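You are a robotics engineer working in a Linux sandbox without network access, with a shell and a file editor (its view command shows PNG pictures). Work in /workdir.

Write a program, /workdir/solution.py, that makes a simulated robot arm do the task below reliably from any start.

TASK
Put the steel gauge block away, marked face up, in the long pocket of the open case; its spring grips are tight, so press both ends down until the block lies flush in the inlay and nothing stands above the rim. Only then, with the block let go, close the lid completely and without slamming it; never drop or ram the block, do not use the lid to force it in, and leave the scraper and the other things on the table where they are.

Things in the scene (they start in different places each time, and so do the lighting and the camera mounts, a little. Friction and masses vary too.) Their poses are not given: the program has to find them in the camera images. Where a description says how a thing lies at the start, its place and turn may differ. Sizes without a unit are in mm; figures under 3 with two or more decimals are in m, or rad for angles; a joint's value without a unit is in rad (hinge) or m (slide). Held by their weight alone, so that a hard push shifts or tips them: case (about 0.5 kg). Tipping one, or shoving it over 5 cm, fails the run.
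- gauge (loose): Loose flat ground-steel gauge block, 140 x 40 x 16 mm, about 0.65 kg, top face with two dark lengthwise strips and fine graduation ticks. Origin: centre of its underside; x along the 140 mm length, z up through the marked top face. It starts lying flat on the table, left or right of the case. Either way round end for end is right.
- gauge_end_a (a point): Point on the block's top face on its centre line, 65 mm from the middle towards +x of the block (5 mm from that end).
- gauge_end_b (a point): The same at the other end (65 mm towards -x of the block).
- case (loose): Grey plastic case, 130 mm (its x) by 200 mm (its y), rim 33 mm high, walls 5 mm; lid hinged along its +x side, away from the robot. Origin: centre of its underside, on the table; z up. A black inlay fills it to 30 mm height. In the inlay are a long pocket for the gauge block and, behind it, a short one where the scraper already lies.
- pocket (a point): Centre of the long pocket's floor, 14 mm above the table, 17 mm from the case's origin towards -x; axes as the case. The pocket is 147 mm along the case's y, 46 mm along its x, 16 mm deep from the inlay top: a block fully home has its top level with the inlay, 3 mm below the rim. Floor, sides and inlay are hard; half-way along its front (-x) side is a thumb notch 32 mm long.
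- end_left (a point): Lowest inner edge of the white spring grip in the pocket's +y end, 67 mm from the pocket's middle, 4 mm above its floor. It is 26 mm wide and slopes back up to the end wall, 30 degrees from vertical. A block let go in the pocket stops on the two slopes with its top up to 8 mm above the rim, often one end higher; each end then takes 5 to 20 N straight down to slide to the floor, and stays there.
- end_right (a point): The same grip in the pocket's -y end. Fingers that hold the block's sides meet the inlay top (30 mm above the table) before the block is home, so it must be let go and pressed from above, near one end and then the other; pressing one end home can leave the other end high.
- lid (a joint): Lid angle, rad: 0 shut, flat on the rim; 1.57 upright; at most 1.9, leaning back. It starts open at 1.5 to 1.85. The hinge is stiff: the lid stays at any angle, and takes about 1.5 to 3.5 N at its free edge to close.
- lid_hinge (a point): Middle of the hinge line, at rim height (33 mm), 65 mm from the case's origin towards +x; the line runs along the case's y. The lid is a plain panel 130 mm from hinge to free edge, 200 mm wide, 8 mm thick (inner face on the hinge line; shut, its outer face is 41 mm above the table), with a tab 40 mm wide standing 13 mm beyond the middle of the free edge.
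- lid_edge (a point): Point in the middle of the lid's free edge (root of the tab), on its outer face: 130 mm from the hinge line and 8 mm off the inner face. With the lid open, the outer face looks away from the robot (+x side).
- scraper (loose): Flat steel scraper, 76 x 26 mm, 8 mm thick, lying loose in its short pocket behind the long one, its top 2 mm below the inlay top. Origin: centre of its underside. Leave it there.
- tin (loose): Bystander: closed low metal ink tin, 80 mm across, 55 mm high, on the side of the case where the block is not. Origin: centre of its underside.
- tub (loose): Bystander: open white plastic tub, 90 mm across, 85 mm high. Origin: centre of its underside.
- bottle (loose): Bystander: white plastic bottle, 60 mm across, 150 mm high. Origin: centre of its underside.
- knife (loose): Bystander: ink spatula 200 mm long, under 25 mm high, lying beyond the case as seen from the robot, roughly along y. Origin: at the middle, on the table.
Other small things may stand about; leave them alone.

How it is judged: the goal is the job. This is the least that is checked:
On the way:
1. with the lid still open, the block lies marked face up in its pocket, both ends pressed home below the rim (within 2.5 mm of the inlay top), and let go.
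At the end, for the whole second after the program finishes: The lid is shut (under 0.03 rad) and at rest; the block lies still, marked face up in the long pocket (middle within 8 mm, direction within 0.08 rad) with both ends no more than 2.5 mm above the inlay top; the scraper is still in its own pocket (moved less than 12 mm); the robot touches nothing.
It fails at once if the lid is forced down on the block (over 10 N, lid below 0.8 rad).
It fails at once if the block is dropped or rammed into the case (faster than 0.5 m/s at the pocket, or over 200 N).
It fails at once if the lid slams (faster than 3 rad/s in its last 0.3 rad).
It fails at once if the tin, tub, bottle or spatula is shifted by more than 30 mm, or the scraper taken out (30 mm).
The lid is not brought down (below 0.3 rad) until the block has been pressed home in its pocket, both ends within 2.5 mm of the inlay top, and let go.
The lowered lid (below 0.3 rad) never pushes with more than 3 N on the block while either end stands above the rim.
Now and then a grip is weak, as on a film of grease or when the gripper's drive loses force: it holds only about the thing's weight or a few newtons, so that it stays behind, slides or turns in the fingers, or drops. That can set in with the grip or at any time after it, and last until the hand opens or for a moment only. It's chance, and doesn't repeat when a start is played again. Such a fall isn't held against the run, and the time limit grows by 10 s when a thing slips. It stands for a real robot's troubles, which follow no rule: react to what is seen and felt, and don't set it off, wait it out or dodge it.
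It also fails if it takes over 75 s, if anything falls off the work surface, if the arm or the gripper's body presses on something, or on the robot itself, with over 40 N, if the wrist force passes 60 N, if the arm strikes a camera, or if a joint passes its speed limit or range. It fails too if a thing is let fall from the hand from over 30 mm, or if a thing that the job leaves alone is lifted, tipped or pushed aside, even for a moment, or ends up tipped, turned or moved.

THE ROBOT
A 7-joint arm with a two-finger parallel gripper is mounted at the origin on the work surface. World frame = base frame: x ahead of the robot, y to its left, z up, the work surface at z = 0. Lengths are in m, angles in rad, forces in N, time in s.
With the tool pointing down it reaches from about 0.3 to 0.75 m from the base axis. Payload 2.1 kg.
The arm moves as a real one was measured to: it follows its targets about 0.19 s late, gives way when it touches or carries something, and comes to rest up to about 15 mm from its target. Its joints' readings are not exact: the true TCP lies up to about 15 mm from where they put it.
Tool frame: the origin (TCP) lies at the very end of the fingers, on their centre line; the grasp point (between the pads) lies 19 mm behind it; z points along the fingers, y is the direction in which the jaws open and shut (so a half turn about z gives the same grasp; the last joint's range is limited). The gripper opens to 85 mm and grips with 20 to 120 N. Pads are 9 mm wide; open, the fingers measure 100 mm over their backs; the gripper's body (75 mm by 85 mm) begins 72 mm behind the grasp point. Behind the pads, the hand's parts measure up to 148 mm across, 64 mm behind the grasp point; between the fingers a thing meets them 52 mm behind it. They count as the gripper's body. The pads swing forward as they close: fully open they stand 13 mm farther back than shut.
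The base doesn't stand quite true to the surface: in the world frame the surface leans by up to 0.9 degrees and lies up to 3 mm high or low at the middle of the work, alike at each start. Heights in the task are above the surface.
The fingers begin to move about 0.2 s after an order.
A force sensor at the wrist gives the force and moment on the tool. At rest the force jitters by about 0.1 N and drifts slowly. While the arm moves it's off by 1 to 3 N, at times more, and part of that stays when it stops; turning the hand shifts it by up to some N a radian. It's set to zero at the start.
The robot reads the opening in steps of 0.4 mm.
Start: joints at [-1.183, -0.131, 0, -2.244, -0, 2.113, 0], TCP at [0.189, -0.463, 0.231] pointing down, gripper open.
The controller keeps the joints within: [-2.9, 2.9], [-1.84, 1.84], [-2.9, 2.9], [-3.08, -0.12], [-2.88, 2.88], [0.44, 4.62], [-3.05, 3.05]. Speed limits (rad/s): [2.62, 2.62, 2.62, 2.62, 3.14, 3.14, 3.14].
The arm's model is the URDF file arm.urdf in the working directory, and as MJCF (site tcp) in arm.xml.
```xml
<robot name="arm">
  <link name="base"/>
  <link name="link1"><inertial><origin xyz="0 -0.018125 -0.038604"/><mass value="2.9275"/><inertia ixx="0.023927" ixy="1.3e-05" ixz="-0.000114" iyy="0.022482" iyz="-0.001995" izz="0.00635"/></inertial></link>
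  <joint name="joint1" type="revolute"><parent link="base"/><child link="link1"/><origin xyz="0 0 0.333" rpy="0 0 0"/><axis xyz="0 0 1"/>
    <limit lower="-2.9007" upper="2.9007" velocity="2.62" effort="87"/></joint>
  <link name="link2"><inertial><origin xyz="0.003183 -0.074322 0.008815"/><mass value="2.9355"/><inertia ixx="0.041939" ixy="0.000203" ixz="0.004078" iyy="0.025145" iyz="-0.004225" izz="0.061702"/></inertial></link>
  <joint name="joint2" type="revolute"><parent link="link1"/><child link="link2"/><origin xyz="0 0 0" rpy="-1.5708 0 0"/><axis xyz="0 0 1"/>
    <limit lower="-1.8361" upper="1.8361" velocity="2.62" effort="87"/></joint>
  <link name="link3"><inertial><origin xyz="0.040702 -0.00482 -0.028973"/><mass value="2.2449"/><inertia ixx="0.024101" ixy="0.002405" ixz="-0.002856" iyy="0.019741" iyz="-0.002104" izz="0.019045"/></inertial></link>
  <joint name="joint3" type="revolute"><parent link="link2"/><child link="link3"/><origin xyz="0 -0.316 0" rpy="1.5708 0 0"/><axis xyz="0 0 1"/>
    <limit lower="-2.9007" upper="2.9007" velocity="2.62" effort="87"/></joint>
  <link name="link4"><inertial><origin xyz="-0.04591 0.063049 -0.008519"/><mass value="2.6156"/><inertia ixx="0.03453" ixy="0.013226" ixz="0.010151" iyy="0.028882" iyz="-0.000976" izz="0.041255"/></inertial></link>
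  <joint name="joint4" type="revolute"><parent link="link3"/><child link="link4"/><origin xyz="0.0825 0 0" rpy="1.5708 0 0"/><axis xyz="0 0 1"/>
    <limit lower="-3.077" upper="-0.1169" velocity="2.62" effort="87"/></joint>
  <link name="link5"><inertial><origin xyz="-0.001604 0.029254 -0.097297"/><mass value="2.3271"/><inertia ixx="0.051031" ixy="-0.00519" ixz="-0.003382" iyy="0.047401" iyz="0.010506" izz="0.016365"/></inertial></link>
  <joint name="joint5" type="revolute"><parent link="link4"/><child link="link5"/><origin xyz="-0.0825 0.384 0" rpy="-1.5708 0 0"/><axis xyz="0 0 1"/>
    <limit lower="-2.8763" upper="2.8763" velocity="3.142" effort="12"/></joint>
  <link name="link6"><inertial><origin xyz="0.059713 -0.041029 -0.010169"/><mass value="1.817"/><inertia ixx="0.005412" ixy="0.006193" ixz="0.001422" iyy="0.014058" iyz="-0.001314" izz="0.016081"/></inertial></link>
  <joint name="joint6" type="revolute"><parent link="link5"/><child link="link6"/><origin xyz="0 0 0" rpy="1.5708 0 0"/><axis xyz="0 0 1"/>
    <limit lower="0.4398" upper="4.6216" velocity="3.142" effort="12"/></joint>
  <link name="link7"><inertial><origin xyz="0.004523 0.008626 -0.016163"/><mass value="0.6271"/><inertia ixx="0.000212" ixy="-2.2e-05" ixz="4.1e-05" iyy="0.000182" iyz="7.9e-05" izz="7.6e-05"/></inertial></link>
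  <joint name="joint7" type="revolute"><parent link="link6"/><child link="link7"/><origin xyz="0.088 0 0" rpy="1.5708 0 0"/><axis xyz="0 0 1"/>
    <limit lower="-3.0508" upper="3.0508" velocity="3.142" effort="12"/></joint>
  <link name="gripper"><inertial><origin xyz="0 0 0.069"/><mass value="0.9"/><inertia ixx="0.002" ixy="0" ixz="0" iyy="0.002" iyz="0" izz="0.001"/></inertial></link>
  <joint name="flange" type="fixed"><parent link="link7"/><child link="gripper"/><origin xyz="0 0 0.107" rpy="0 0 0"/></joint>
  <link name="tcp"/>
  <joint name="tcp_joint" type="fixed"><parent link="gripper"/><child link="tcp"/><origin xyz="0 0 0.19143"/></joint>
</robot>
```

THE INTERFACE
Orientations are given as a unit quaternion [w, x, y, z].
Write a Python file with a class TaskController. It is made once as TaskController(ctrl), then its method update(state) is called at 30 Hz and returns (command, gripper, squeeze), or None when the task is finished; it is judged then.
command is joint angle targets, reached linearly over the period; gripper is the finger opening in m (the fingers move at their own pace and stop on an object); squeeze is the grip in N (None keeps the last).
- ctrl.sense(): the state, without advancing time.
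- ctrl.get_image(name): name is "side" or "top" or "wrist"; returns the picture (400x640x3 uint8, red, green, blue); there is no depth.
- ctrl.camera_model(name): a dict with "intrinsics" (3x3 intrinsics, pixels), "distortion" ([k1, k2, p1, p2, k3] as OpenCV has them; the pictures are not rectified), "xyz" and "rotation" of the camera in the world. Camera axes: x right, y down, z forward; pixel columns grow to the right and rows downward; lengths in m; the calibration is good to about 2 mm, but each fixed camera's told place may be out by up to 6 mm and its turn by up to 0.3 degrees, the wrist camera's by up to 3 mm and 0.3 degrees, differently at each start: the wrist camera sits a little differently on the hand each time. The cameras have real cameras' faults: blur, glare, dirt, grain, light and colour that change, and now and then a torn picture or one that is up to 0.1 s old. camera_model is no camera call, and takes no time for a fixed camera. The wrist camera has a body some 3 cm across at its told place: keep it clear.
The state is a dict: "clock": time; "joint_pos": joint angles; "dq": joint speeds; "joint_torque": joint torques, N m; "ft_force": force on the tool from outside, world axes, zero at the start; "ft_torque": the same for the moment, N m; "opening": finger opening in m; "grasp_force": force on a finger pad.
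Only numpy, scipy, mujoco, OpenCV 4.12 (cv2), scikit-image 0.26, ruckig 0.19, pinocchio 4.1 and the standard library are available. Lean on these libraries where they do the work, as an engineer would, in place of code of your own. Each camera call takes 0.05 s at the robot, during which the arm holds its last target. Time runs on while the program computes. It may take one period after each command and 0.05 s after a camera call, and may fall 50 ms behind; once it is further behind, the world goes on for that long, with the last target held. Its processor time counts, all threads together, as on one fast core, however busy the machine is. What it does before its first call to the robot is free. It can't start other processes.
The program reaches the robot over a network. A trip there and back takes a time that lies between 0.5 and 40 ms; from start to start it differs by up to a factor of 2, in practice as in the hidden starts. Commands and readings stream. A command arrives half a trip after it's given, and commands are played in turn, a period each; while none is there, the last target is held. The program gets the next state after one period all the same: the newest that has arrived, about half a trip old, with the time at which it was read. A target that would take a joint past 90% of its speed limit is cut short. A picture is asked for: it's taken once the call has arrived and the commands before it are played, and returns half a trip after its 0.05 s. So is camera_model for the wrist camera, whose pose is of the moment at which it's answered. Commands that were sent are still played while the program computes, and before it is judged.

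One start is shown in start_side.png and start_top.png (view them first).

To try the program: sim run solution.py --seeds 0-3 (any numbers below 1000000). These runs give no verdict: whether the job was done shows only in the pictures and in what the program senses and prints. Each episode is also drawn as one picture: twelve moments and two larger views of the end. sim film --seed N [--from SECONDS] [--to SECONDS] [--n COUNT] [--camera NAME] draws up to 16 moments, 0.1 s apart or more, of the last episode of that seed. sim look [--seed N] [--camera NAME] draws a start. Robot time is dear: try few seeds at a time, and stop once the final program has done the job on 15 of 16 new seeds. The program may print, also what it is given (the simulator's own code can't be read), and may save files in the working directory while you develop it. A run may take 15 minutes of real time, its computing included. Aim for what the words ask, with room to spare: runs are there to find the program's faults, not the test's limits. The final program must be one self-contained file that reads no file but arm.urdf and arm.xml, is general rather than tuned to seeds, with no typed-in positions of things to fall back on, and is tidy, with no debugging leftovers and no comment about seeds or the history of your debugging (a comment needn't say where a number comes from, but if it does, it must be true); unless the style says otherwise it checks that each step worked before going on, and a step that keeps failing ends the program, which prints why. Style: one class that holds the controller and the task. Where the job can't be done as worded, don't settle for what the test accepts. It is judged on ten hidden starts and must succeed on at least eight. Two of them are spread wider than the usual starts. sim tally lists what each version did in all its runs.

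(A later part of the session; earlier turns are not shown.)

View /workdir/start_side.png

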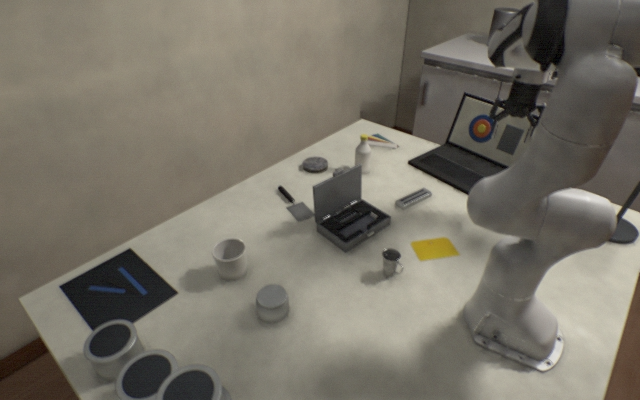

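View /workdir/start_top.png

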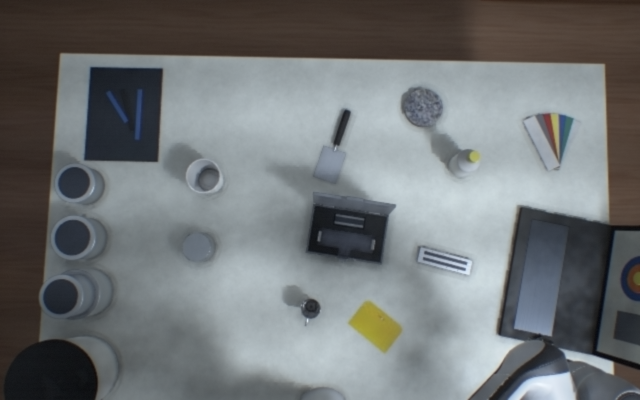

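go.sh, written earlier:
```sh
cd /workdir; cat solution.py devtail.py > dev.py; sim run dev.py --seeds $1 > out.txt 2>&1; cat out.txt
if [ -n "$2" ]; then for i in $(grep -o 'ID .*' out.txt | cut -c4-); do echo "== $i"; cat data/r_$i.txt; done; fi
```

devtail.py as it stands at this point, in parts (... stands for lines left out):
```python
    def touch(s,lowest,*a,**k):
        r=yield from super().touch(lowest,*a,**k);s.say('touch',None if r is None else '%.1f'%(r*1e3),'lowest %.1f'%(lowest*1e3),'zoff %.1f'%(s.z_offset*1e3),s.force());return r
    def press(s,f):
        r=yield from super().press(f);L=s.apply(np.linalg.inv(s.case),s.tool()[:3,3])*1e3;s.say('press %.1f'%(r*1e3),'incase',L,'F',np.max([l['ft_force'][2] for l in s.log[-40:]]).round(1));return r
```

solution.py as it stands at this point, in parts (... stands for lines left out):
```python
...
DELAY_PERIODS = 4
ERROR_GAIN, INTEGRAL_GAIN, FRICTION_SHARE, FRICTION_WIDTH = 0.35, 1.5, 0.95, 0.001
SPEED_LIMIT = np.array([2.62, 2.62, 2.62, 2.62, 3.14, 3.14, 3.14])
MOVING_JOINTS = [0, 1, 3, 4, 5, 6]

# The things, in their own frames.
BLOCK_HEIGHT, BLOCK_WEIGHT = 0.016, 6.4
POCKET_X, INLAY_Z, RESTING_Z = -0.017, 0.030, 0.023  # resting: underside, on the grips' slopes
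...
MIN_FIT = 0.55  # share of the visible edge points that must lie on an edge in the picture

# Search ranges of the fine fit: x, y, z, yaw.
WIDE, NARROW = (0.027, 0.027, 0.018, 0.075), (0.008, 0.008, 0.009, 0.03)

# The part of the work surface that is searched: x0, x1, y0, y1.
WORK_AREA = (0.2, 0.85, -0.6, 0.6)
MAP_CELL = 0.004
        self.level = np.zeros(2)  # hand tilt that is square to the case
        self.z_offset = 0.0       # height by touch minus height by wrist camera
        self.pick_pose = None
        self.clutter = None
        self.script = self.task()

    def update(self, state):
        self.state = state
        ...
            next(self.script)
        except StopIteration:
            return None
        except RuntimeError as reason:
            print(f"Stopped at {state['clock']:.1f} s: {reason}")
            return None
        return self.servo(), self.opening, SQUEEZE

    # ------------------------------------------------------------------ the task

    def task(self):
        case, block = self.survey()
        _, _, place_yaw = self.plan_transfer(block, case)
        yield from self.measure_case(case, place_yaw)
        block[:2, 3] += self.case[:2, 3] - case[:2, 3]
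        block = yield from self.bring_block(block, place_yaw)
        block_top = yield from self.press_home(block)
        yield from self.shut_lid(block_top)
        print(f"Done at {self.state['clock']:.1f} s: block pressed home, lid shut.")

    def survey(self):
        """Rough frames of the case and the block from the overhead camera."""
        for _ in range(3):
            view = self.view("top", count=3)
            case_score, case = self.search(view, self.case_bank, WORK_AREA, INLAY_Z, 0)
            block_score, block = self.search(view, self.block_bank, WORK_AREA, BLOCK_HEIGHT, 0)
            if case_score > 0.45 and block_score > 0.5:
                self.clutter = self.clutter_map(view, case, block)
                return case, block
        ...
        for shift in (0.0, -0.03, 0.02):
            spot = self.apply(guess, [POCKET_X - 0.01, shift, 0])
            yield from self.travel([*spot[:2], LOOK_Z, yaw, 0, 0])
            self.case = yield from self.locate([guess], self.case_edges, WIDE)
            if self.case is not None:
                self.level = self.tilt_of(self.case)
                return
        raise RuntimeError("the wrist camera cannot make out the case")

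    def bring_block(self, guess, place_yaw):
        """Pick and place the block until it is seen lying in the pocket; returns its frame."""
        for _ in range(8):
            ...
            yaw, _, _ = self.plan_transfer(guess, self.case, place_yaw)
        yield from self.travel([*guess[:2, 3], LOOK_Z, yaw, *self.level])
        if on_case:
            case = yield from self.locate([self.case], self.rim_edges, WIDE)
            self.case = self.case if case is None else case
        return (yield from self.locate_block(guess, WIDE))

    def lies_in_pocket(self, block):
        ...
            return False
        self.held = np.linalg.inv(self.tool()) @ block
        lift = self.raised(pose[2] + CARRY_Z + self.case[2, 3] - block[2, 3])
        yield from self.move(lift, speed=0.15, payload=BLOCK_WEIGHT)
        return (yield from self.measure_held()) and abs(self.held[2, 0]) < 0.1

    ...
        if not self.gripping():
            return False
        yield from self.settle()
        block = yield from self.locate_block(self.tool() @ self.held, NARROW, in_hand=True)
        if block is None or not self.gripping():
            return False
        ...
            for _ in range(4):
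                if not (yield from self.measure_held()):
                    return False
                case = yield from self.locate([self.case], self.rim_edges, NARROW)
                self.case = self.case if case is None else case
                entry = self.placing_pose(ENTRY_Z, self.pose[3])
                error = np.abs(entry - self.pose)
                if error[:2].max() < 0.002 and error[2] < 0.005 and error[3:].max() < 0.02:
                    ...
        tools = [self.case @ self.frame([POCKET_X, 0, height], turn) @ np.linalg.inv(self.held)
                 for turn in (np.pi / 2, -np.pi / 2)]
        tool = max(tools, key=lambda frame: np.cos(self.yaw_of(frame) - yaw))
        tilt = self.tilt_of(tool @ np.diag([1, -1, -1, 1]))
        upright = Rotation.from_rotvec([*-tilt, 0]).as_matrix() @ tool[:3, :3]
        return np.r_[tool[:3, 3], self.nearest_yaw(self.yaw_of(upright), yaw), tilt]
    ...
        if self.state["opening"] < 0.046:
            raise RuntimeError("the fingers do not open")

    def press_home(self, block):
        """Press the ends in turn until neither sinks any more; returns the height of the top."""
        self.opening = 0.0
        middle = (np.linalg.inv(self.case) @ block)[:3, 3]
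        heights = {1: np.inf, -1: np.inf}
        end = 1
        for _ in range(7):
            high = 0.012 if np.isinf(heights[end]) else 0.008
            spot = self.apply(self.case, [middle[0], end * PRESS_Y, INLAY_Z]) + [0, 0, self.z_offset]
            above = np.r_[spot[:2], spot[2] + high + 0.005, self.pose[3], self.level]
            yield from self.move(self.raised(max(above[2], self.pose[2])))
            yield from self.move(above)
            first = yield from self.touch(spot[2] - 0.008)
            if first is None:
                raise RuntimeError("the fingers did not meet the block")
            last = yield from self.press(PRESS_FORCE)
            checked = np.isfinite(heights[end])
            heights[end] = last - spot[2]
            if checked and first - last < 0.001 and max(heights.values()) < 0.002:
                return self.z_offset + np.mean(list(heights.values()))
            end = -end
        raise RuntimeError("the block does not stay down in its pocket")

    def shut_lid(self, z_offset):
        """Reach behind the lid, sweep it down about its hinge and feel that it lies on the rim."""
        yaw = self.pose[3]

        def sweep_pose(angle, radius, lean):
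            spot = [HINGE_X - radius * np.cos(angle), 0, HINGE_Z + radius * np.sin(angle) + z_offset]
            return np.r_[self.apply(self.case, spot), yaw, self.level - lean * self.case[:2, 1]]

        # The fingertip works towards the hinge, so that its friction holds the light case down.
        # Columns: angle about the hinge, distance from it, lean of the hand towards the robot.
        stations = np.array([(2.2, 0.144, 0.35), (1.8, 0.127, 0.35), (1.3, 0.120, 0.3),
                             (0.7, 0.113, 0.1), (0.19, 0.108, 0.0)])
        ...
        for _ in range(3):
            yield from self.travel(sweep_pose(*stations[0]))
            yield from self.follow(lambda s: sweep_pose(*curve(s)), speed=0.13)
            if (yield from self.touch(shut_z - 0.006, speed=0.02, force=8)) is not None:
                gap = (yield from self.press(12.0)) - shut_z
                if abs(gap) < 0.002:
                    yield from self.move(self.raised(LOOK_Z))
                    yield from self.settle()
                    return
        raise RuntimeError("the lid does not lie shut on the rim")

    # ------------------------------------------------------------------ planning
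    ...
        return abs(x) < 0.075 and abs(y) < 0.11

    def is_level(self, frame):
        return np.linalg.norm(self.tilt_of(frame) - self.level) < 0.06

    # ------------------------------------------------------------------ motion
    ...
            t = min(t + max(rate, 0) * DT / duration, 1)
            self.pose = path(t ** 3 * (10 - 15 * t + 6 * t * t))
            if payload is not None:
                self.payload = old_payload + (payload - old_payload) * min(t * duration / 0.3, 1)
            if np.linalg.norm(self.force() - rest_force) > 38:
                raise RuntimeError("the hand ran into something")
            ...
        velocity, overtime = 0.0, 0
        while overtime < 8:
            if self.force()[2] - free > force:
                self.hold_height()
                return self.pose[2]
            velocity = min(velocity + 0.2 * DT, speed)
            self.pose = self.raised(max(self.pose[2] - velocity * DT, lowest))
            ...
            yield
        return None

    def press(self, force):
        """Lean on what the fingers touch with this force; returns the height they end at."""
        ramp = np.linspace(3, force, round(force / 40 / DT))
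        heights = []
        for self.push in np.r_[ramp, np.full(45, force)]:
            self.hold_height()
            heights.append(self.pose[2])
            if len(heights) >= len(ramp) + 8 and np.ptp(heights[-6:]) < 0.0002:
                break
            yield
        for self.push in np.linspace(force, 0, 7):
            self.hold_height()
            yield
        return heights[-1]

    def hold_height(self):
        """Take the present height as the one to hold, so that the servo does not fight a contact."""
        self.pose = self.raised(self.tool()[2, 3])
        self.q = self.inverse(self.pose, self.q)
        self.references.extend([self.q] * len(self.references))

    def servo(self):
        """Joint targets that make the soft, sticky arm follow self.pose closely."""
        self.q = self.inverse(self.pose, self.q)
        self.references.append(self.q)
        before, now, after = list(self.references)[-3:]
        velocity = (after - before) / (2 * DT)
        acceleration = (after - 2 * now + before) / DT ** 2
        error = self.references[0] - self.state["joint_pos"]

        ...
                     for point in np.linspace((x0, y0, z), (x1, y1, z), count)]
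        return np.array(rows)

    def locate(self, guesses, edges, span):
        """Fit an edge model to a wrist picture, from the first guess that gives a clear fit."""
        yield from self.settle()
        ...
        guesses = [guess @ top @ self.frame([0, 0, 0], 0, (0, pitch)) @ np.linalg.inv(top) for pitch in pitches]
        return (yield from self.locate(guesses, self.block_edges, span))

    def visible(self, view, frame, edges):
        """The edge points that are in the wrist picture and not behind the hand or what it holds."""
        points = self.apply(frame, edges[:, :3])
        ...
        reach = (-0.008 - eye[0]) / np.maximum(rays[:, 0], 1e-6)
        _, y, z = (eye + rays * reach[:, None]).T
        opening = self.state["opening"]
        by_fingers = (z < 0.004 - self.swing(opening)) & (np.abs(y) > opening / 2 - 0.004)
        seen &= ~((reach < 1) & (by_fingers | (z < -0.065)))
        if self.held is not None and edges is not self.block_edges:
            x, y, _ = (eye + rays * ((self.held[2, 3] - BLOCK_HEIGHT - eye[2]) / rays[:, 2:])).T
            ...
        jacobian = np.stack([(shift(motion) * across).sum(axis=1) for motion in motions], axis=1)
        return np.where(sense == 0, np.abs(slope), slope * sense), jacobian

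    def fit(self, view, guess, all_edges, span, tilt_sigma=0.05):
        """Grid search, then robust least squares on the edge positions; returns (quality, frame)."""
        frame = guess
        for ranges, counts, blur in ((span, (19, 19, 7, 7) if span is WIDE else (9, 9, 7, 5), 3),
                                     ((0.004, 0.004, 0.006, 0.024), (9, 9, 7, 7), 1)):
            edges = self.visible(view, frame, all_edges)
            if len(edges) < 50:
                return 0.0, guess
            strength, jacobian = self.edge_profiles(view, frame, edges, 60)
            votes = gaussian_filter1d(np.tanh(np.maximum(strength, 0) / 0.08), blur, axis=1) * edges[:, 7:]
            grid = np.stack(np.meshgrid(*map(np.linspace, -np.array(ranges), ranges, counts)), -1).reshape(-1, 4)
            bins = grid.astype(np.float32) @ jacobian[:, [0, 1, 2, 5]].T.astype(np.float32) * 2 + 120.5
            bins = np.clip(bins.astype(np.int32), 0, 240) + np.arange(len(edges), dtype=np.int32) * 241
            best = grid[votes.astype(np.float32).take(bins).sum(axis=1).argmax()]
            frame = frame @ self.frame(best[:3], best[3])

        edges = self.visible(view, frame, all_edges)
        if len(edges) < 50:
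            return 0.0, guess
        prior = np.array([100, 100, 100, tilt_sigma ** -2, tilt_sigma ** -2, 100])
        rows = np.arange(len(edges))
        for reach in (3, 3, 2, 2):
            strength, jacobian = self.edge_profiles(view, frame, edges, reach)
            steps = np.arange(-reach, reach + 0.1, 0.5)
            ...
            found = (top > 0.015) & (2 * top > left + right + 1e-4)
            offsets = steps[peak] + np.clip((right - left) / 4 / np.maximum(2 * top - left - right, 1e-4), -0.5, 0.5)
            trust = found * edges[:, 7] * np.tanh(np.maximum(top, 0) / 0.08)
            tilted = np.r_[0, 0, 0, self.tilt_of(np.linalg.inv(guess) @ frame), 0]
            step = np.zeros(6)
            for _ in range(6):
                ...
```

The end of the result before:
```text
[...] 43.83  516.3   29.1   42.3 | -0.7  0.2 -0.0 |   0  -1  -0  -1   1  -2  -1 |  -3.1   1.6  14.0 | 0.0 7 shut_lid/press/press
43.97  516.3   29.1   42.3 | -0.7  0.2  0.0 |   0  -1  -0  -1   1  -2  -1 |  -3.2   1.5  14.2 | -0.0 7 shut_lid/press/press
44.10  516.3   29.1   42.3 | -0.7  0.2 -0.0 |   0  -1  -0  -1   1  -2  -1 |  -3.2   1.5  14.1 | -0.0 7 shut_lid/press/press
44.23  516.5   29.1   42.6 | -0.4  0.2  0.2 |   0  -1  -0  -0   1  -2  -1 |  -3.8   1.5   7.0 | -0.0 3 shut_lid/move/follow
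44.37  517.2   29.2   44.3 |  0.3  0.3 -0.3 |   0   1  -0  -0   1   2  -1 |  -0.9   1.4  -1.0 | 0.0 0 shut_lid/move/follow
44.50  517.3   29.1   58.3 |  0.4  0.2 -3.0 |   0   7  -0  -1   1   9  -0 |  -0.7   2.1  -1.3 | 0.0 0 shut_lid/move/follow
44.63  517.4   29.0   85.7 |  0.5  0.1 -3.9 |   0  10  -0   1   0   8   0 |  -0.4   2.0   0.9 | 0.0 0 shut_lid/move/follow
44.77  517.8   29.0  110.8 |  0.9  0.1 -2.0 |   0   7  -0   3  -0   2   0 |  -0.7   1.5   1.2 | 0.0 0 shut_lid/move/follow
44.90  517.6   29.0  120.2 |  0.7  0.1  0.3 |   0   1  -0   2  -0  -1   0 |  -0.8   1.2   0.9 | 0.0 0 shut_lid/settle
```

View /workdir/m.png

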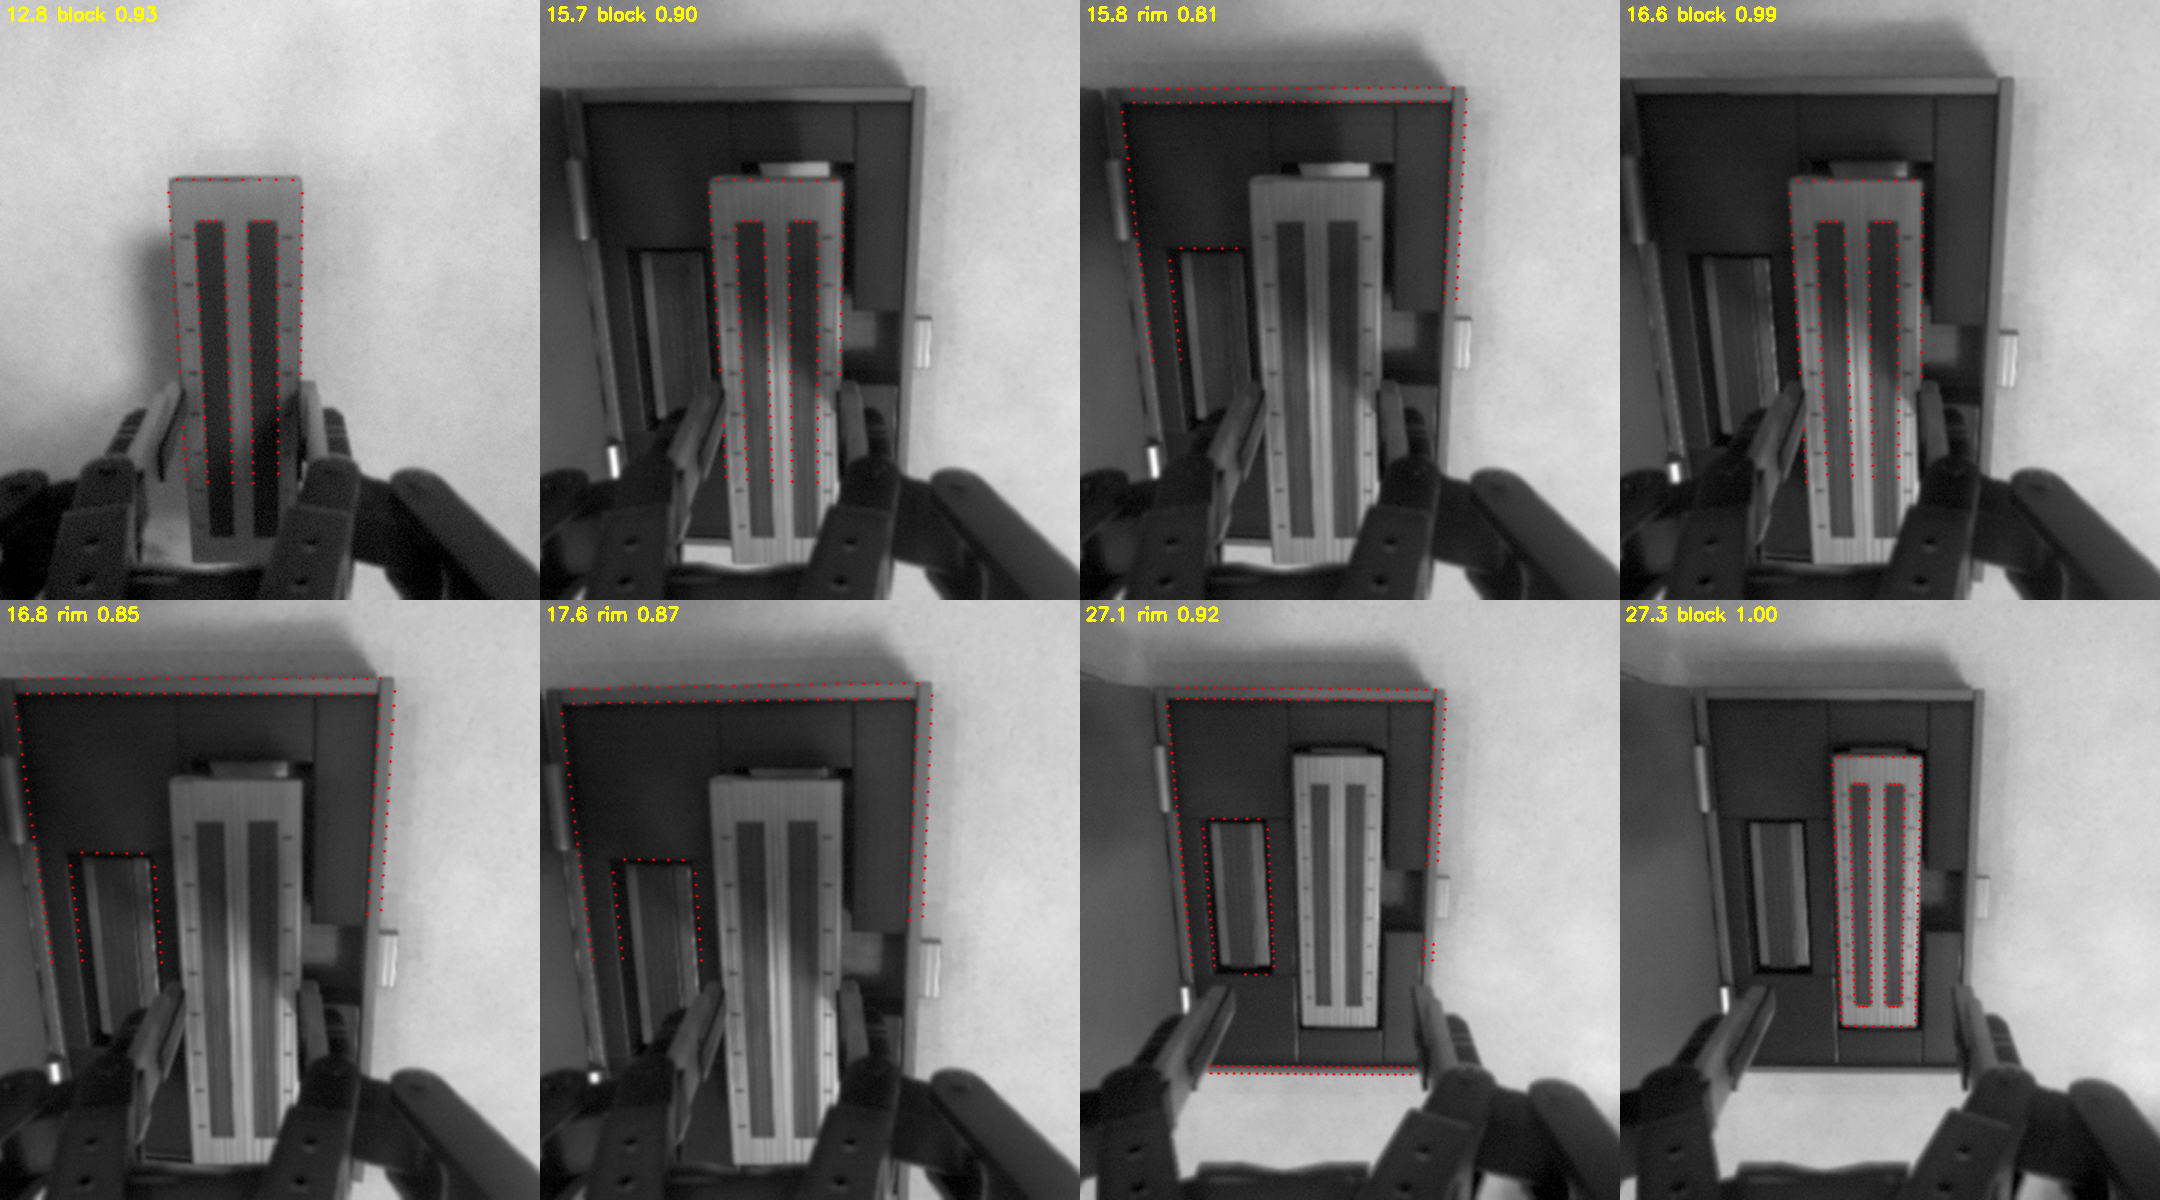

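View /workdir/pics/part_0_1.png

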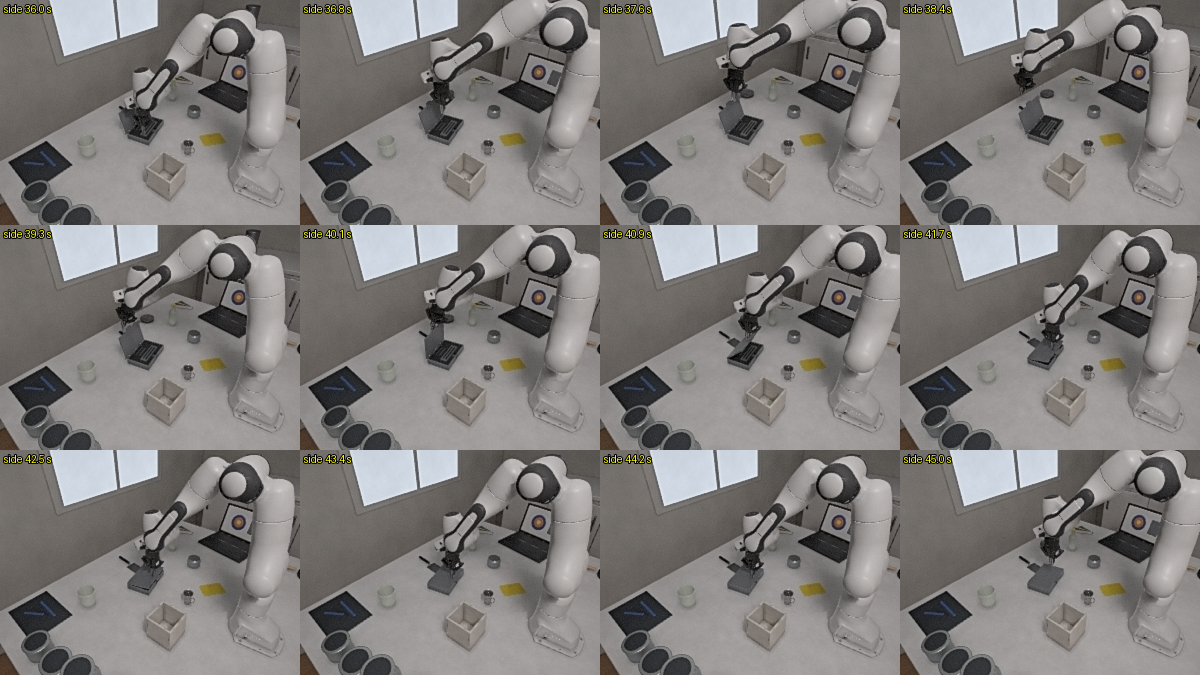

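```bash
cd /workdir; cat > ed.py <<'E'
s=open('solution.py').read()
def R(a,b):
    global s
    assert s.count(a)==1,(s.count(a),a)
    s=s.replace(a,b)
def between(a,b,new):
    global s
    i=s.index(a);j=s.index(b,i);s=s[:i]+new+s[j:]
def save(): open('solution.py','w').write(s)
E
python - <<'E'
from ed import *
between("    def task(self):","    def survey",'''    def task(self):
        try:
            case, block = self.survey()
            _, _, place_yaw = self.plan_transfer(block, case)
            yield from self.measure_case(case, place_yaw)
            block[:2, 3] += self.case[:2, 3] - case[:2, 3]
            block = yield from self.bring_block(block, place_yaw)
            z_offset = yield from self.press_home(block)
            yield from self.shut_lid(z_offset)
            print(f"Done at {self.state['clock']:.1f} s: block pressed home, lid shut.")
        except RuntimeError as reason:
            print(f"Stopped at {self.state['clock']:.1f} s: {reason}.")
        if not self.gripping():
            yield from self.move(self.raised(max(self.pose[2], LOOK_Z)))
            yield from self.settle()

''')
R('''        except RuntimeError as reason:
            print(f"Stopped at {state['clock']:.1f} s: {reason}")
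            return None
''','''        except RuntimeError as reason:
            print(f"Stopped while backing off: {reason}.")
            return None
''')
R('''                    yield from self.move(self.raised(LOOK_Z))
                    yield from self.settle()
                    return
''','''XX''')
between("            if (yield from self.touch(shut_z","        raise RuntimeError(\"the lid does",'''            height = yield from self.touch(shut_z - 0.006, speed=0.02, force=7)
            if height is not None and abs(height - shut_z) < 0.0025:
                return
''')
R("self.locate([guess], self.case_edges, WIDE)","self.locate([guess], self.case_edges, WIDE, (0.05, 0.05))")
R('''            case = yield from self.locate([self.case], self.rim_edges, WIDE)
            self.case = self.case if case is None else case
''','''            yield from self.track_case(WIDE)
''')
R('''                case = yield from self.locate([self.case], self.rim_edges, NARROW)
                self.case = self.case if case is None else case
''','''                yield from self.track_case(NARROW)
''')
R('''    def bring_block(''','''    def track_case(self, span):
        """Measure the case again, by its rim alone; its tilt stays as first measured."""
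        case = yield from self.locate([self.case], self.rim_edges, span, FIXED_TILT)
        if case is not None:
            self.case = case

    def bring_block(''')
R("# The part of the work","FIXED_TILT = (1e-4, 1e-4)  # spread allowed about a frame's x and y axes\n\n# The part of the work")
R("0.009, 0.03)\n\nFIXED","0.009, 0.03)\nFIXED")
between("    def locate(self","    def visible",'''    def locate(self, guesses, edges, span, tilt_spread):
        """Fit an edge model to a wrist picture, from the first guess that gives a clear fit."""
        yield from self.settle()
        for _ in range(2):
            self.picture = self.view("wrist")
            for guess in guesses:
                quality, frame = self.fit(self.picture, guess, edges, span, tilt_spread)
                if quality > MIN_FIT:
                    return frame
            yield
        return None

    def locate_block(self, guess, span):
        """The block's frame. It is taken as square to the table or hand unless it clearly is not."""
        held = self.held is not None
        square = self.tilt_of(self.tool() @ FLIP) if held else self.level
        upright = self.frame(guess[:3, 3], self.yaw_of(guess), square)
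        pivot = self.frame([0, 0, BLOCK_HEIGHT - GRIP_DEPTH / 2])
        guesses = [upright @ pivot @ self.frame([0, 0, 0], 0, (0, pitch)) @ np.linalg.inv(pivot)
                   for pitch in (0, 0.15, -0.15, 0.3, -0.3)]
        if np.linalg.norm(self.tilt_of(guess) - square) > 0.05:
            guesses.insert(0, guess)
        loose_roll = not held and self.over_case(guess[:3, 3])
        block = yield from self.locate(guesses, self.block_edges, span, (0.05 if loose_roll else 1e-4, 0.1))
        if block is not None and np.linalg.norm(self.tilt_of(block) - square) < 0.05:
            upright = self.frame(block[:3, 3], self.yaw_of(block), square)
            _, block = self.refine(self.picture, upright, upright, self.block_edges, FIXED_TILT)
        return block

''')
R(", NARROW, in_hand=True)",", NARROW)")
R("tool @ np.diag([1, -1, -1, 1])","tool @ FLIP")
R("MOVING_JOINTS = [0, 1, 3, 4, 5, 6]\n","MOVING_JOINTS = [0, 1, 3, 4, 5, 6]\nFLIP = np.diag([1, -1, -1, 1])  # turns the tool frame so that its z axis points up\n")
R("        self.clutter = None\n","        self.clutter = None\n        self.picture = None\n")
R("span, tilt_sigma=0.05):","span, tilt_spread):")
R('''"""Grid search, then robust least squares on the edge positions; returns (quality, frame)."""''','''"""Coarse and fine grid search around the guess, then refinement; returns (quality, frame)."""''')
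R('''best[3])

        edges = self.visible(view, frame, all_edges)
        if len(edges) < 50:
            return 0.0, guess
        prior = np.array([100, 100, 100, tilt_sigma ** -2, tilt_sigma ** -2, 100])
''','''best[3])
        return self.refine(view, frame, guess, all_edges, tilt_spread)

    def refine(self, view, frame, guess, all_edges, tilt_spread):
        """Robust least squares on the edge positions, with the tilt drawn towards the guess's."""
        edges = self.visible(view, frame, all_edges)
        if len(edges) < 50:
            return 0.0, frame
        prior = np.array([0.1, 0.1, 0.1, *tilt_spread, 0.1]) ** -2.0
''')
R("self.tilt_of(np.linalg.inv(guess) @ frame), 0]","-self.tilt_of(np.linalg.inv(frame) @ guess), 0]")
R('''        by_fingers = (z < 0.004 - self.swing(opening)) & (np.abs(y) > opening / 2 - 0.004)
        seen &= ~((reach < 1) & (by_fingers | (z < -0.065)))''','''        gap = opening / 2 - np.where(z < -0.05, 0.007, 0.003)
        by_fingers = (z < 0.004 - self.swing(opening)) & (np.abs(y) > gap)
        seen &= ~((reach < 1) & (by_fingers | (z < -0.085)))''')
R("self.level) < 0.06","self.level) < 0.05")
between("    def press_home","    def shut_lid",'''    def press_home(self, block):
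        """Press the ends in turn until both stay level with the inlay; returns the felt z offset."""
        self.opening = 0.0
        x = (np.linalg.inv(self.case) @ block)[0, 3]
        heights, inlay = {}, {}
        end = 1
        for _ in range(7):
            first = yield from self.feel(x, end * PRESS_Y, 0.008 if end in heights else 0.016)
            sunk = yield from self.press(PRESS_FORCE)
            stayed = end in heights and sunk < 0.001
            heights[end] = first - sunk
            if stayed:
                for side in (end, -end):
                    if heights[side] > 0.001 and side not in inlay:
                        inlay[side] = yield from self.feel(x, side * 0.083, 0.008)
                if all(heights[side] - inlay.get(side, 0) < 0.0015 for side in heights):
                    return self.z_offset + np.mean(list(heights.values()))
            end = -end
        raise RuntimeError("the block does not stay down in its pocket")

    def feel(self, x, y, clearance):
        """Touch a spot in the case with the shut fingers; returns its height above the inlay."""
        spot = self.apply(self.case, [x, y, INLAY_Z + self.z_offset])
        above = np.r_[spot[:2], spot[2] + clearance, self.pose[3], self.level]
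        if self.pose[2] < above[2]:
            yield from self.move(self.raised(above[2]))
        yield from self.move(above, speed=0.25)
        height = yield from self.touch(spot[2] - 0.008)
        if height is None:
            raise RuntimeError("the fingers found nothing where the block should lie")
        return height - spot[2]

''')
between("    def press(self","    def servo",'''    def press(self, force):
        """Lean ever harder, up to this force, on what the fingers touch; returns how far they sank.

        The force stops growing while the thing gives way, so that it is not rammed home.
        """
        heights = [self.pose[2]] * 3
        self.push, firm = 3.0, 0
        for _ in range(120):
            heights.append(self.tool()[2, 3])
            self.hold_height(max(heights[-1], self.pose[2] - 0.015 * DT))
            sinking = (heights[-3] - heights[-1]) / (2 * DT)
            if sinking < 0.004:
                self.push = min(self.push + 35 * DT, force)
            firm = firm + 1 if self.push == force and sinking < 0.002 else 0
            if firm == 9:
                break
            yield
        for self.push in np.linspace(self.push, 0, 7):
            yield
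        return heights[0] - heights[-1]

    def hold_height(self, z):
        """Make z the height to hold as of now, so that the servo does not fight a contact."""
        self.pose = self.raised(z)
        self.q = self.inverse(self.pose, self.q)
        self.references.extend([self.q] * len(self.references))

''')
R('''                self.hold_height()
''','''                self.hold_height(self.tool()[2, 3])
''')
R("min(t * duration / 0.3, 1)","min(t * duration / 0.15, 1)")
R("lift, speed=0.15","lift, speed=0.12")
save()
E
sed -i "s/s.say('press %.1f'%(r\*1e3),/s.say('press sank %.1f'%(r*1e3),/" devtail.py
cat >> devtail.py <<'E'
    def feel(s,*a):
        r=yield from super().feel(*a);s.say('feel %.1f'%(r*1e3));return r
    def measure_held(s):
        r=yield from super().measure_held()
        if s.held is not None:
            L=FLIP@s.held;s.say('held',r,L[:3,3]*1e3,'%.0f'%(1e3*s.nearest_yaw(s.yaw_of(L),0)),s.tilt_of(L)*1e3,'open %.1f'%(s.state['opening']*1e3))
        return r
E
bash go.sh 2-5 v
```

```text
seed 2: ran (38.51 s, 0.98 s of it while the program computed)
  peaks (forces smoothed over 0.04 s; joint_speed as a share of its limit): {'wrist_N': 32.96, 'joint_speed': 0.55}
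  printed:
    Done at 36.3 s: block pressed home, lid shut.
    ID 4292_188
seed 3: ran (39.15 s, 1.08 s of it while the program computed)
  peaks (forces smoothed over 0.04 s; joint_speed as a share of its limit): {'wrist_N': 32.73, 'joint_speed': 0.57}
  printed:
    Done at 37.0 s: block pressed home, lid shut.
    ID 4422_20
seed 4: ran (39.73 s, 1.07 s of it while the program computed)
  peaks (forces smoothed over 0.04 s; joint_speed as a share of its limit): {'wrist_N': 33.51, 'joint_speed': 0.6}
  printed:
    Done at 37.3 s: block pressed home, lid shut.
    ID 4188_-112
seed 5: ran (62.27 s, 2.14 s of it while the program computed)
  peaks (forces smoothed over 0.04 s; joint_speed as a share of its limit): {'wrist_N': 32.29, 'joint_speed': 0.5}
  printed:
    The block is lost or badly held at 12.5 s; looking for it.
    The block is lost or badly held at 23.2 s; looking for it.
    Done at 60.1 s: block pressed home, lid shut.
    ID 4277_139
seed 2 drawn, picture: /workdir/pics/film_11_2.png
seed 3 drawn, picture: /workdir/pics/film_11_3.png
seed 4 drawn, picture: /workdir/pics/film_11_4.png
seed 5 drawn, picture: /workdir/pics/film_11_5.png
4 run
== 4292_188
0.2 search 0.86 [556.  64.   0.] -0.240
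0.2 search 0.87 [ 495.  -312.5    0. ] 3.011
4.0 fit case 0.82 [557.2  58.1   1.4] -249 [-5.7 -8.9] 
7.3 fit block 0.95 [ 492.1 -324.9   -7.8] 3002 [-11.5 -50.4] 
8.3 fit block 0.95 [ 491.1 -321.7   -4.9] 3002 [ -6.4 -14. ] 
9.8 touch -6.6 lowest -17.6 zoff 0.0 [-5.2  3.5 14.9]
12.3 fit block 0.96 [ 490.2 -319.9   61.9] 3002 [-6.3 -8.4]  inhand [-0.8  1.8 -9. ] 1 [-0.2  0.3]
12.3 held True [-0.8  1.8 -9. ] 1 [-0.2 -0.4] open 36.1
15.0 fit block 0.81 [540.4  62.5  59.9] -1823 [-5.7 -8.6]  incase [-16.8  -0.   58.6] -3 [-0.   0.3] inhand [ -0.5   1.7 -10.2] -4 [ 0.  -0.1]
15.0 held True [ -0.5   1.7 -10.2] -4 [0. 0.] open 36.1
15.1 fit rim 0.85 [556.4  59.    1.2] -246 [-5.7 -8.9] 
15.8 fit block 0.75 [538.9  63.3  42.2] -1819 [-6.1 -6.7]  incase [-17.6  -0.3  41.2] -1 [-0.9  2. ] inhand [ -0.5   1.7 -10.3] -5 [0.1 0.6]
15.8 held True [ -0.5   1.7 -10.4] -5 [0.1 0. ] open 36.1
15.9 fit rim 0.88 [556.   59.3   1. ] -247 [-5.7 -8.9] 
17.6 touch 31.9 lowest 28.2 zoff 2.9 [-1.7  0.4 -0.1]
19.6 fit rim 0.76 [557.3  57.9   1.3] -251 [-5.7 -8.9] 
19.7 fit block 0.97 [541.1  61.6  20.9] 1323 [-24.  -21.5]  incase [-16.4  -0.5  19.8] 4 [-14.5 -16.8]
21.2 touch 38.8 lowest 25.9 zoff 2.9 [-1.3  0.3  3. ]
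21.2 feel 4.9
22.7 press sank 6.9 incase [-19.1  55.1  31.6] F 32.0
24.7 touch 39.1 lowest 26.3 zoff 2.9 [-1.4 -0.7  4.1]
24.7 feel 4.8
26.2 press sank 8.6 incase [-20.1 -56.9  29.7] F 32.8
28.0 touch 32.4 lowest 25.9 zoff 2.9 [-4.3 -1.4 18.9]
28.0 feel -1.5
29.3 press sank 0.8 incase [-16.5  56.2  31.2] F 29.5
36.3 touch 42.9 lowest 35.8 zoff 2.9 [-4.8  0.  11. ]
== 4422_20
0.2 search 0.72 [ 568. -104.    0.] 0.060
0.2 search 0.91 [ 482.5 -347.5    0. ] 1.505
3.9 fit case 0.93 [ 575.5 -109.7    0. ] 45 [ -2.  -16.3] 
7.0 fit block 0.83 [ 480.9 -375.4   -4.1] 1485 [-101.5   -7.8] 
8.0 fit block 0.82 [ 481.8 -370.3   -2.7] 1489 [-48.3 -12.2] 
9.7 touch -6.8 lowest -15.5 zoff 0.0 [-4.   2.7 12.5]
12.1 fit block 0.77 [ 480.4 -369.1   59.7] 1495 [-57.9 -13.3]  inhand [-0.3  1.5 -7.7] 3 [-0.7 56.4]
12.1 held True [-0.3  1.5 -7.7] 3 [-0.7 56.4] open 36.1
14.1 fit block 0.82 [ 556.9 -105.9   58.9] 1614 [-21.  -17.2]  incase [-17.5   4.6  59.2] -1 [-19.1  -0.1] inhand [ 3.9  1.4 -8.8] 1 [-1.1 75.5]
14.1 held True [ 3.9  1.4 -8.8] 1 [-1.1 75.5] open 36.1
14.3 fit rim 0.88 [ 574.3 -109.    -0.4] 45 [ -2.  -16.3] 
15.0 fit block 0.95 [555.5 -97.7  40.6] 1616 [ -1.8 -15.3]  incase [-17.6  12.1  41.3] 0 [0.2 0.9] inhand [16.2  1.4 -9.8] 1 [-0.9 75.8]
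15.0 held True [16.2  1.4 -9.8] 1 [-0.9 75.8] open 36.1
15.1 fit rim 0.83 [ 573.8 -108.9   -0.1] 46 [ -2.  -16.3] 
15.8 fit block 0.98 [ 556.3 -110.    42.3] 1616 [  2.9 -18.1]  incase [-16.8  -0.4  42.6] -1 [ 4.8 -2. ] inhand [16.2  1.5 -9.5] 2 [-1.4 71.3]
15.8 held True [16.2  1.5 -9.5] 2 [-1.4 71.3] open 36.1
15.9 fit rim 0.94 [ 573.6 -109.1   -0.1] 48 [ -2.  -16.3] 
18.0 touch 30.7 lowest 25.0 zoff 0.7 [-1.9  0.2 -0.5]
20.3 fit rim 0.95 [ 575.3 -109.8   -0.7] 46 [ -2.  -16.3] 
20.5 fit block 1.00 [ 558.2 -111.9   20.6] 1615 [-42.2 -22.9]  incase [-16.8  -1.3  21.6] -1 [-40.5  -4.8]
22.1 touch 31.7 lowest 21.6 zoff 0.7 [-3.   0.2 10.7]
22.1 feel 2.1
23.4 press sank 1.3 incase [-16.8  56.2  32.1] F 29.8
25.3 touch 37.7 lowest 21.9 zoff 0.7 [-1.1 -0.2  3.1]
25.3 feel 7.8
26.8 press sank 9.1 incase [-20.  -55.1  30. ] F 41.8
28.7 touch 30.7 lowest 21.6 zoff 0.7 [-2.9 -0.3  5. ]
28.7 feel 1.1
29.9 press sank 0.9 incase [-16.2  56.   31.4] F 29.1
37.0 touch 41.1 lowest 33.8 zoff 0.7 [-4.9  0.7  7.8]
== 4188_-112
0.2 search 0.85 [ 432. -104.    0.] -0.240
0.2 search 0.89 [447.5 422.5   0. ] 0.458
3.9 fit case 0.97 [ 442.2 -116.5   -3.3] -236 [ -0.9 -14.2] 
7.7 fit block 0.83 [476.7 429.1   6.2] 488 [ 20.1 -53.7] 
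8.8 fit block 0.81 [473.6 429.1   4.1] 490 [ 10.1 -34.8] 
10.3 touch 1.9 lowest -9.5 zoff 0.0 [-2.6 -3.8  4.5]
12.7 fit block 0.89 [463.  424.   53.7] 484 [-24.2  27. ]  inhand [-13.    1.  -13.2] -3 [ 0.2 48.5]
12.7 held True [-17.2   1.3  -9.9] 1 [ 0.  -0.1] open 36.1
16.0 fit block 0.97 [ 424.4 -111.2   53.9] 1341 [ 44.4 -22.7]  incase [-17.8   1.1  57.5] 6 [46.   2.3] inhand [-16.6   1.2 -12. ] 6 [  0.3 -46. ]
16.0 held True [-17.5   1.5  -9.4] 1 [ 0. -0.] open 36.1
16.2 fit rim 0.93 [ 442.1 -115.1   -3.3] -234 [ -0.9 -14.2] 
16.9 fit block 0.99 [ 425.2 -110.1   35.3] 1343 [ 44.  -23.9]  incase [-17.1   1.   38.8] 5 [45.9  1. ] inhand [-16.6   1.2 -12. ] 5 [  1.2 -45.9]
16.9 held True [-17.5   1.5  -9.4] 1 [0.9 0. ] open 36.1
17.0 fit rim 0.86 [ 442.  -114.5   -3.2] -233 [ -0.9 -14.2] 
18.5 touch 30.6 lowest 23.0 zoff 3.4 [ 0.   1.6 -0.1]
20.7 fit rim 0.97 [ 442.3 -116.6   -3.5] -235 [ -0.9 -14.2] 
20.8 fit block 1.00 [ 426.3 -111.2   18.1] 1343 [ 18.2 -17.6]  incase [-16.6   1.6  21.8] 8 [19.3  1.1]
22.2 touch 39.0 lowest 21.8 zoff 3.4 [0.7 0.4 3.4]
22.2 feel 9.2
23.9 press sank 8.5 incase [-20.8  55.9  34.6] F 33.5
25.7 touch 35.7 lowest 21.5 zoff 3.4 [-0.   0.2  3.7]
25.7 feel 6.2
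27.3 press sank 6.6 incase [-20.1 -55.5  33.4] F 33.4
29.0 touch 30.7 lowest 21.8 zoff 3.4 [-3.7  1.6 20.6]
29.0 feel 0.9
30.3 press sank 0.5 incase [-16.4  56.   34.1] F 29.3
37.3 touch 41.3 lowest 34.3 zoff 3.4 [-4.1  2.  14.6]
== 4277_139
0.2 search 0.86 [628.  36.   0.] -0.120
0.2 search 0.89 [ 520.  -332.5    0. ] 1.767
4.1 fit case 0.91 [637.9  27.4  -0.7] -133 [ -5.1 -11.1] 
7.4 fit block 0.83 [ 526.2 -366.7   -2.6] 1790 [29.5 -3.4] 
8.5 fit block 0.69 [ 529.3 -377.8   -5. ] 1788 [-52.2 -21.5] 
10.0 touch -7.0 lowest -18.8 zoff 0.0 [-2.9  0.9 15.5]
12.5 fit block 0.71 [ 526.5 -373.6   57.7] 1775 [-137.3  -39.4]  inhand [  4.7   1.9 -12. ] -16 [  1.6 135.1]
12.5 held True [  4.7   1.9 -12. ] -16 [  1.6 135.1] open 36.1
14.3 touch None lowest 4.5 zoff 3.8 [ 0.4 -1.3 -4.4]
17.0 search 0.78 [ 524.3 -375.3    0. ] 1.767
17.0 search 0.74 [ 524.3 -380.3   30. ] 1.767
18.3 fit block 0.96 [ 520.6 -350.9   -6.5] 1771 [-15.9 -13.3] 
19.4 fit block 0.95 [ 521.2 -347.9   -4.9] 1774 [-21.1 -14.4] 
21.0 touch -6.7 lowest -15.5 zoff 3.8 [-3.5  2.2  9.2]
23.2 held False [  0.3   0.6 -11.8] -1 [ 1.3 -0.9] open 17.9
25.7 search 0.85 [ 521.1 -354.8    0. ] 1.767
25.7 search 0.78 [ 523.6 -369.8   30. ] 1.767
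27.1 fit block 0.96 [ 521.9 -350.6   -5.7] 1772 [-18.7 -13.9] 
28.1 fit block 0.94 [ 522.1 -347.7   -5. ] 1774 [-17.9 -13.7] 
29.7 touch -6.8 lowest -14.6 zoff 4.5 [-4.2  2.2  9.2]
32.2 fit block 0.96 [ 519.6 -346.3   59.1] 1771 [-21.4 -14.6]  inhand [  0.8   2.  -10.8] -4 [-0.6 17.7]
32.2 held True [  1.5   1.9 -12.1] -3 [-0.7  0.7] open 36.1
34.9 fit block 0.96 [620.6  29.2  59.6] 1436 [-15.8  -9.7]  incase [-16.7  -0.8  60.4] -2 [-10.9  -0. ] inhand [  1.    1.9 -11.6] -5 [ 0.1 11.7]
34.9 held True [  1.4   1.9 -12.4] -4 [0. 0.] open 36.1
35.0 fit rim 0.86 [637.2  28.4  -0.9] -134 [ -5.1 -11.1] 
35.7 fit block 0.96 [619.3  30.5  40.9] 1436 [-15.   -8.1]  incase [-17.5  -0.5  42. ] -0 [-10.2   1.6] inhand [  1.    1.9 -11.7] -5 [ 0.1 10.1]
35.7 held True [  1.4   1.9 -12.4] -4 [ 0.1 -0. ] open 36.1
35.8 fit rim 0.86 [636.8  28.9  -0.9] -133 [ -5.1 -11.1] 
37.9 touch None lowest 28.3 zoff 4.4 [-1.  -0.7 -2.9]
40.0 fit rim 0.90 [638.7  27.2  -1.2] -134 [ -5.1 -11.1] 
40.2 fit block 1.00 [621.9  28.8  19.9] 1434 [-28.5  21.5]  incase [-16.7  -0.8  21.3] -3 [-27.6  29.1]
42.0 touch 32.9 lowest 24.8 zoff 4.4 [-2.6 -1.7 13. ]
42.0 feel 0.1
43.4 press sank 1.4 incase [-16.1  56.1  33.8] F 29.9
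45.4 touch 36.6 lowest 25.2 zoff 4.4 [-0.8 -0.6  3.2]
45.4 feel 3.4
46.9 press sank 6.7 incase [-18.3 -56.3  31.7] F 32.3
48.7 touch 32.2 lowest 24.8 zoff 4.4 [-2.6 -1.4  3.2]
48.7 feel -0.6
50.0 press sank 1.1 incase [-15.8  56.2  33.3] F 29.5
51.8 touch 30.9 lowest 25.2 zoff 4.4 [-3.2 -1.1 14.5]
51.8 feel -2.3
53.1 press sank 1.0 incase [-15.8 -55.9  31.7] F 29.7
60.1 touch 42.5 lowest 35.2 zoff 4.4 [-4.  -1.4  8.8]
```

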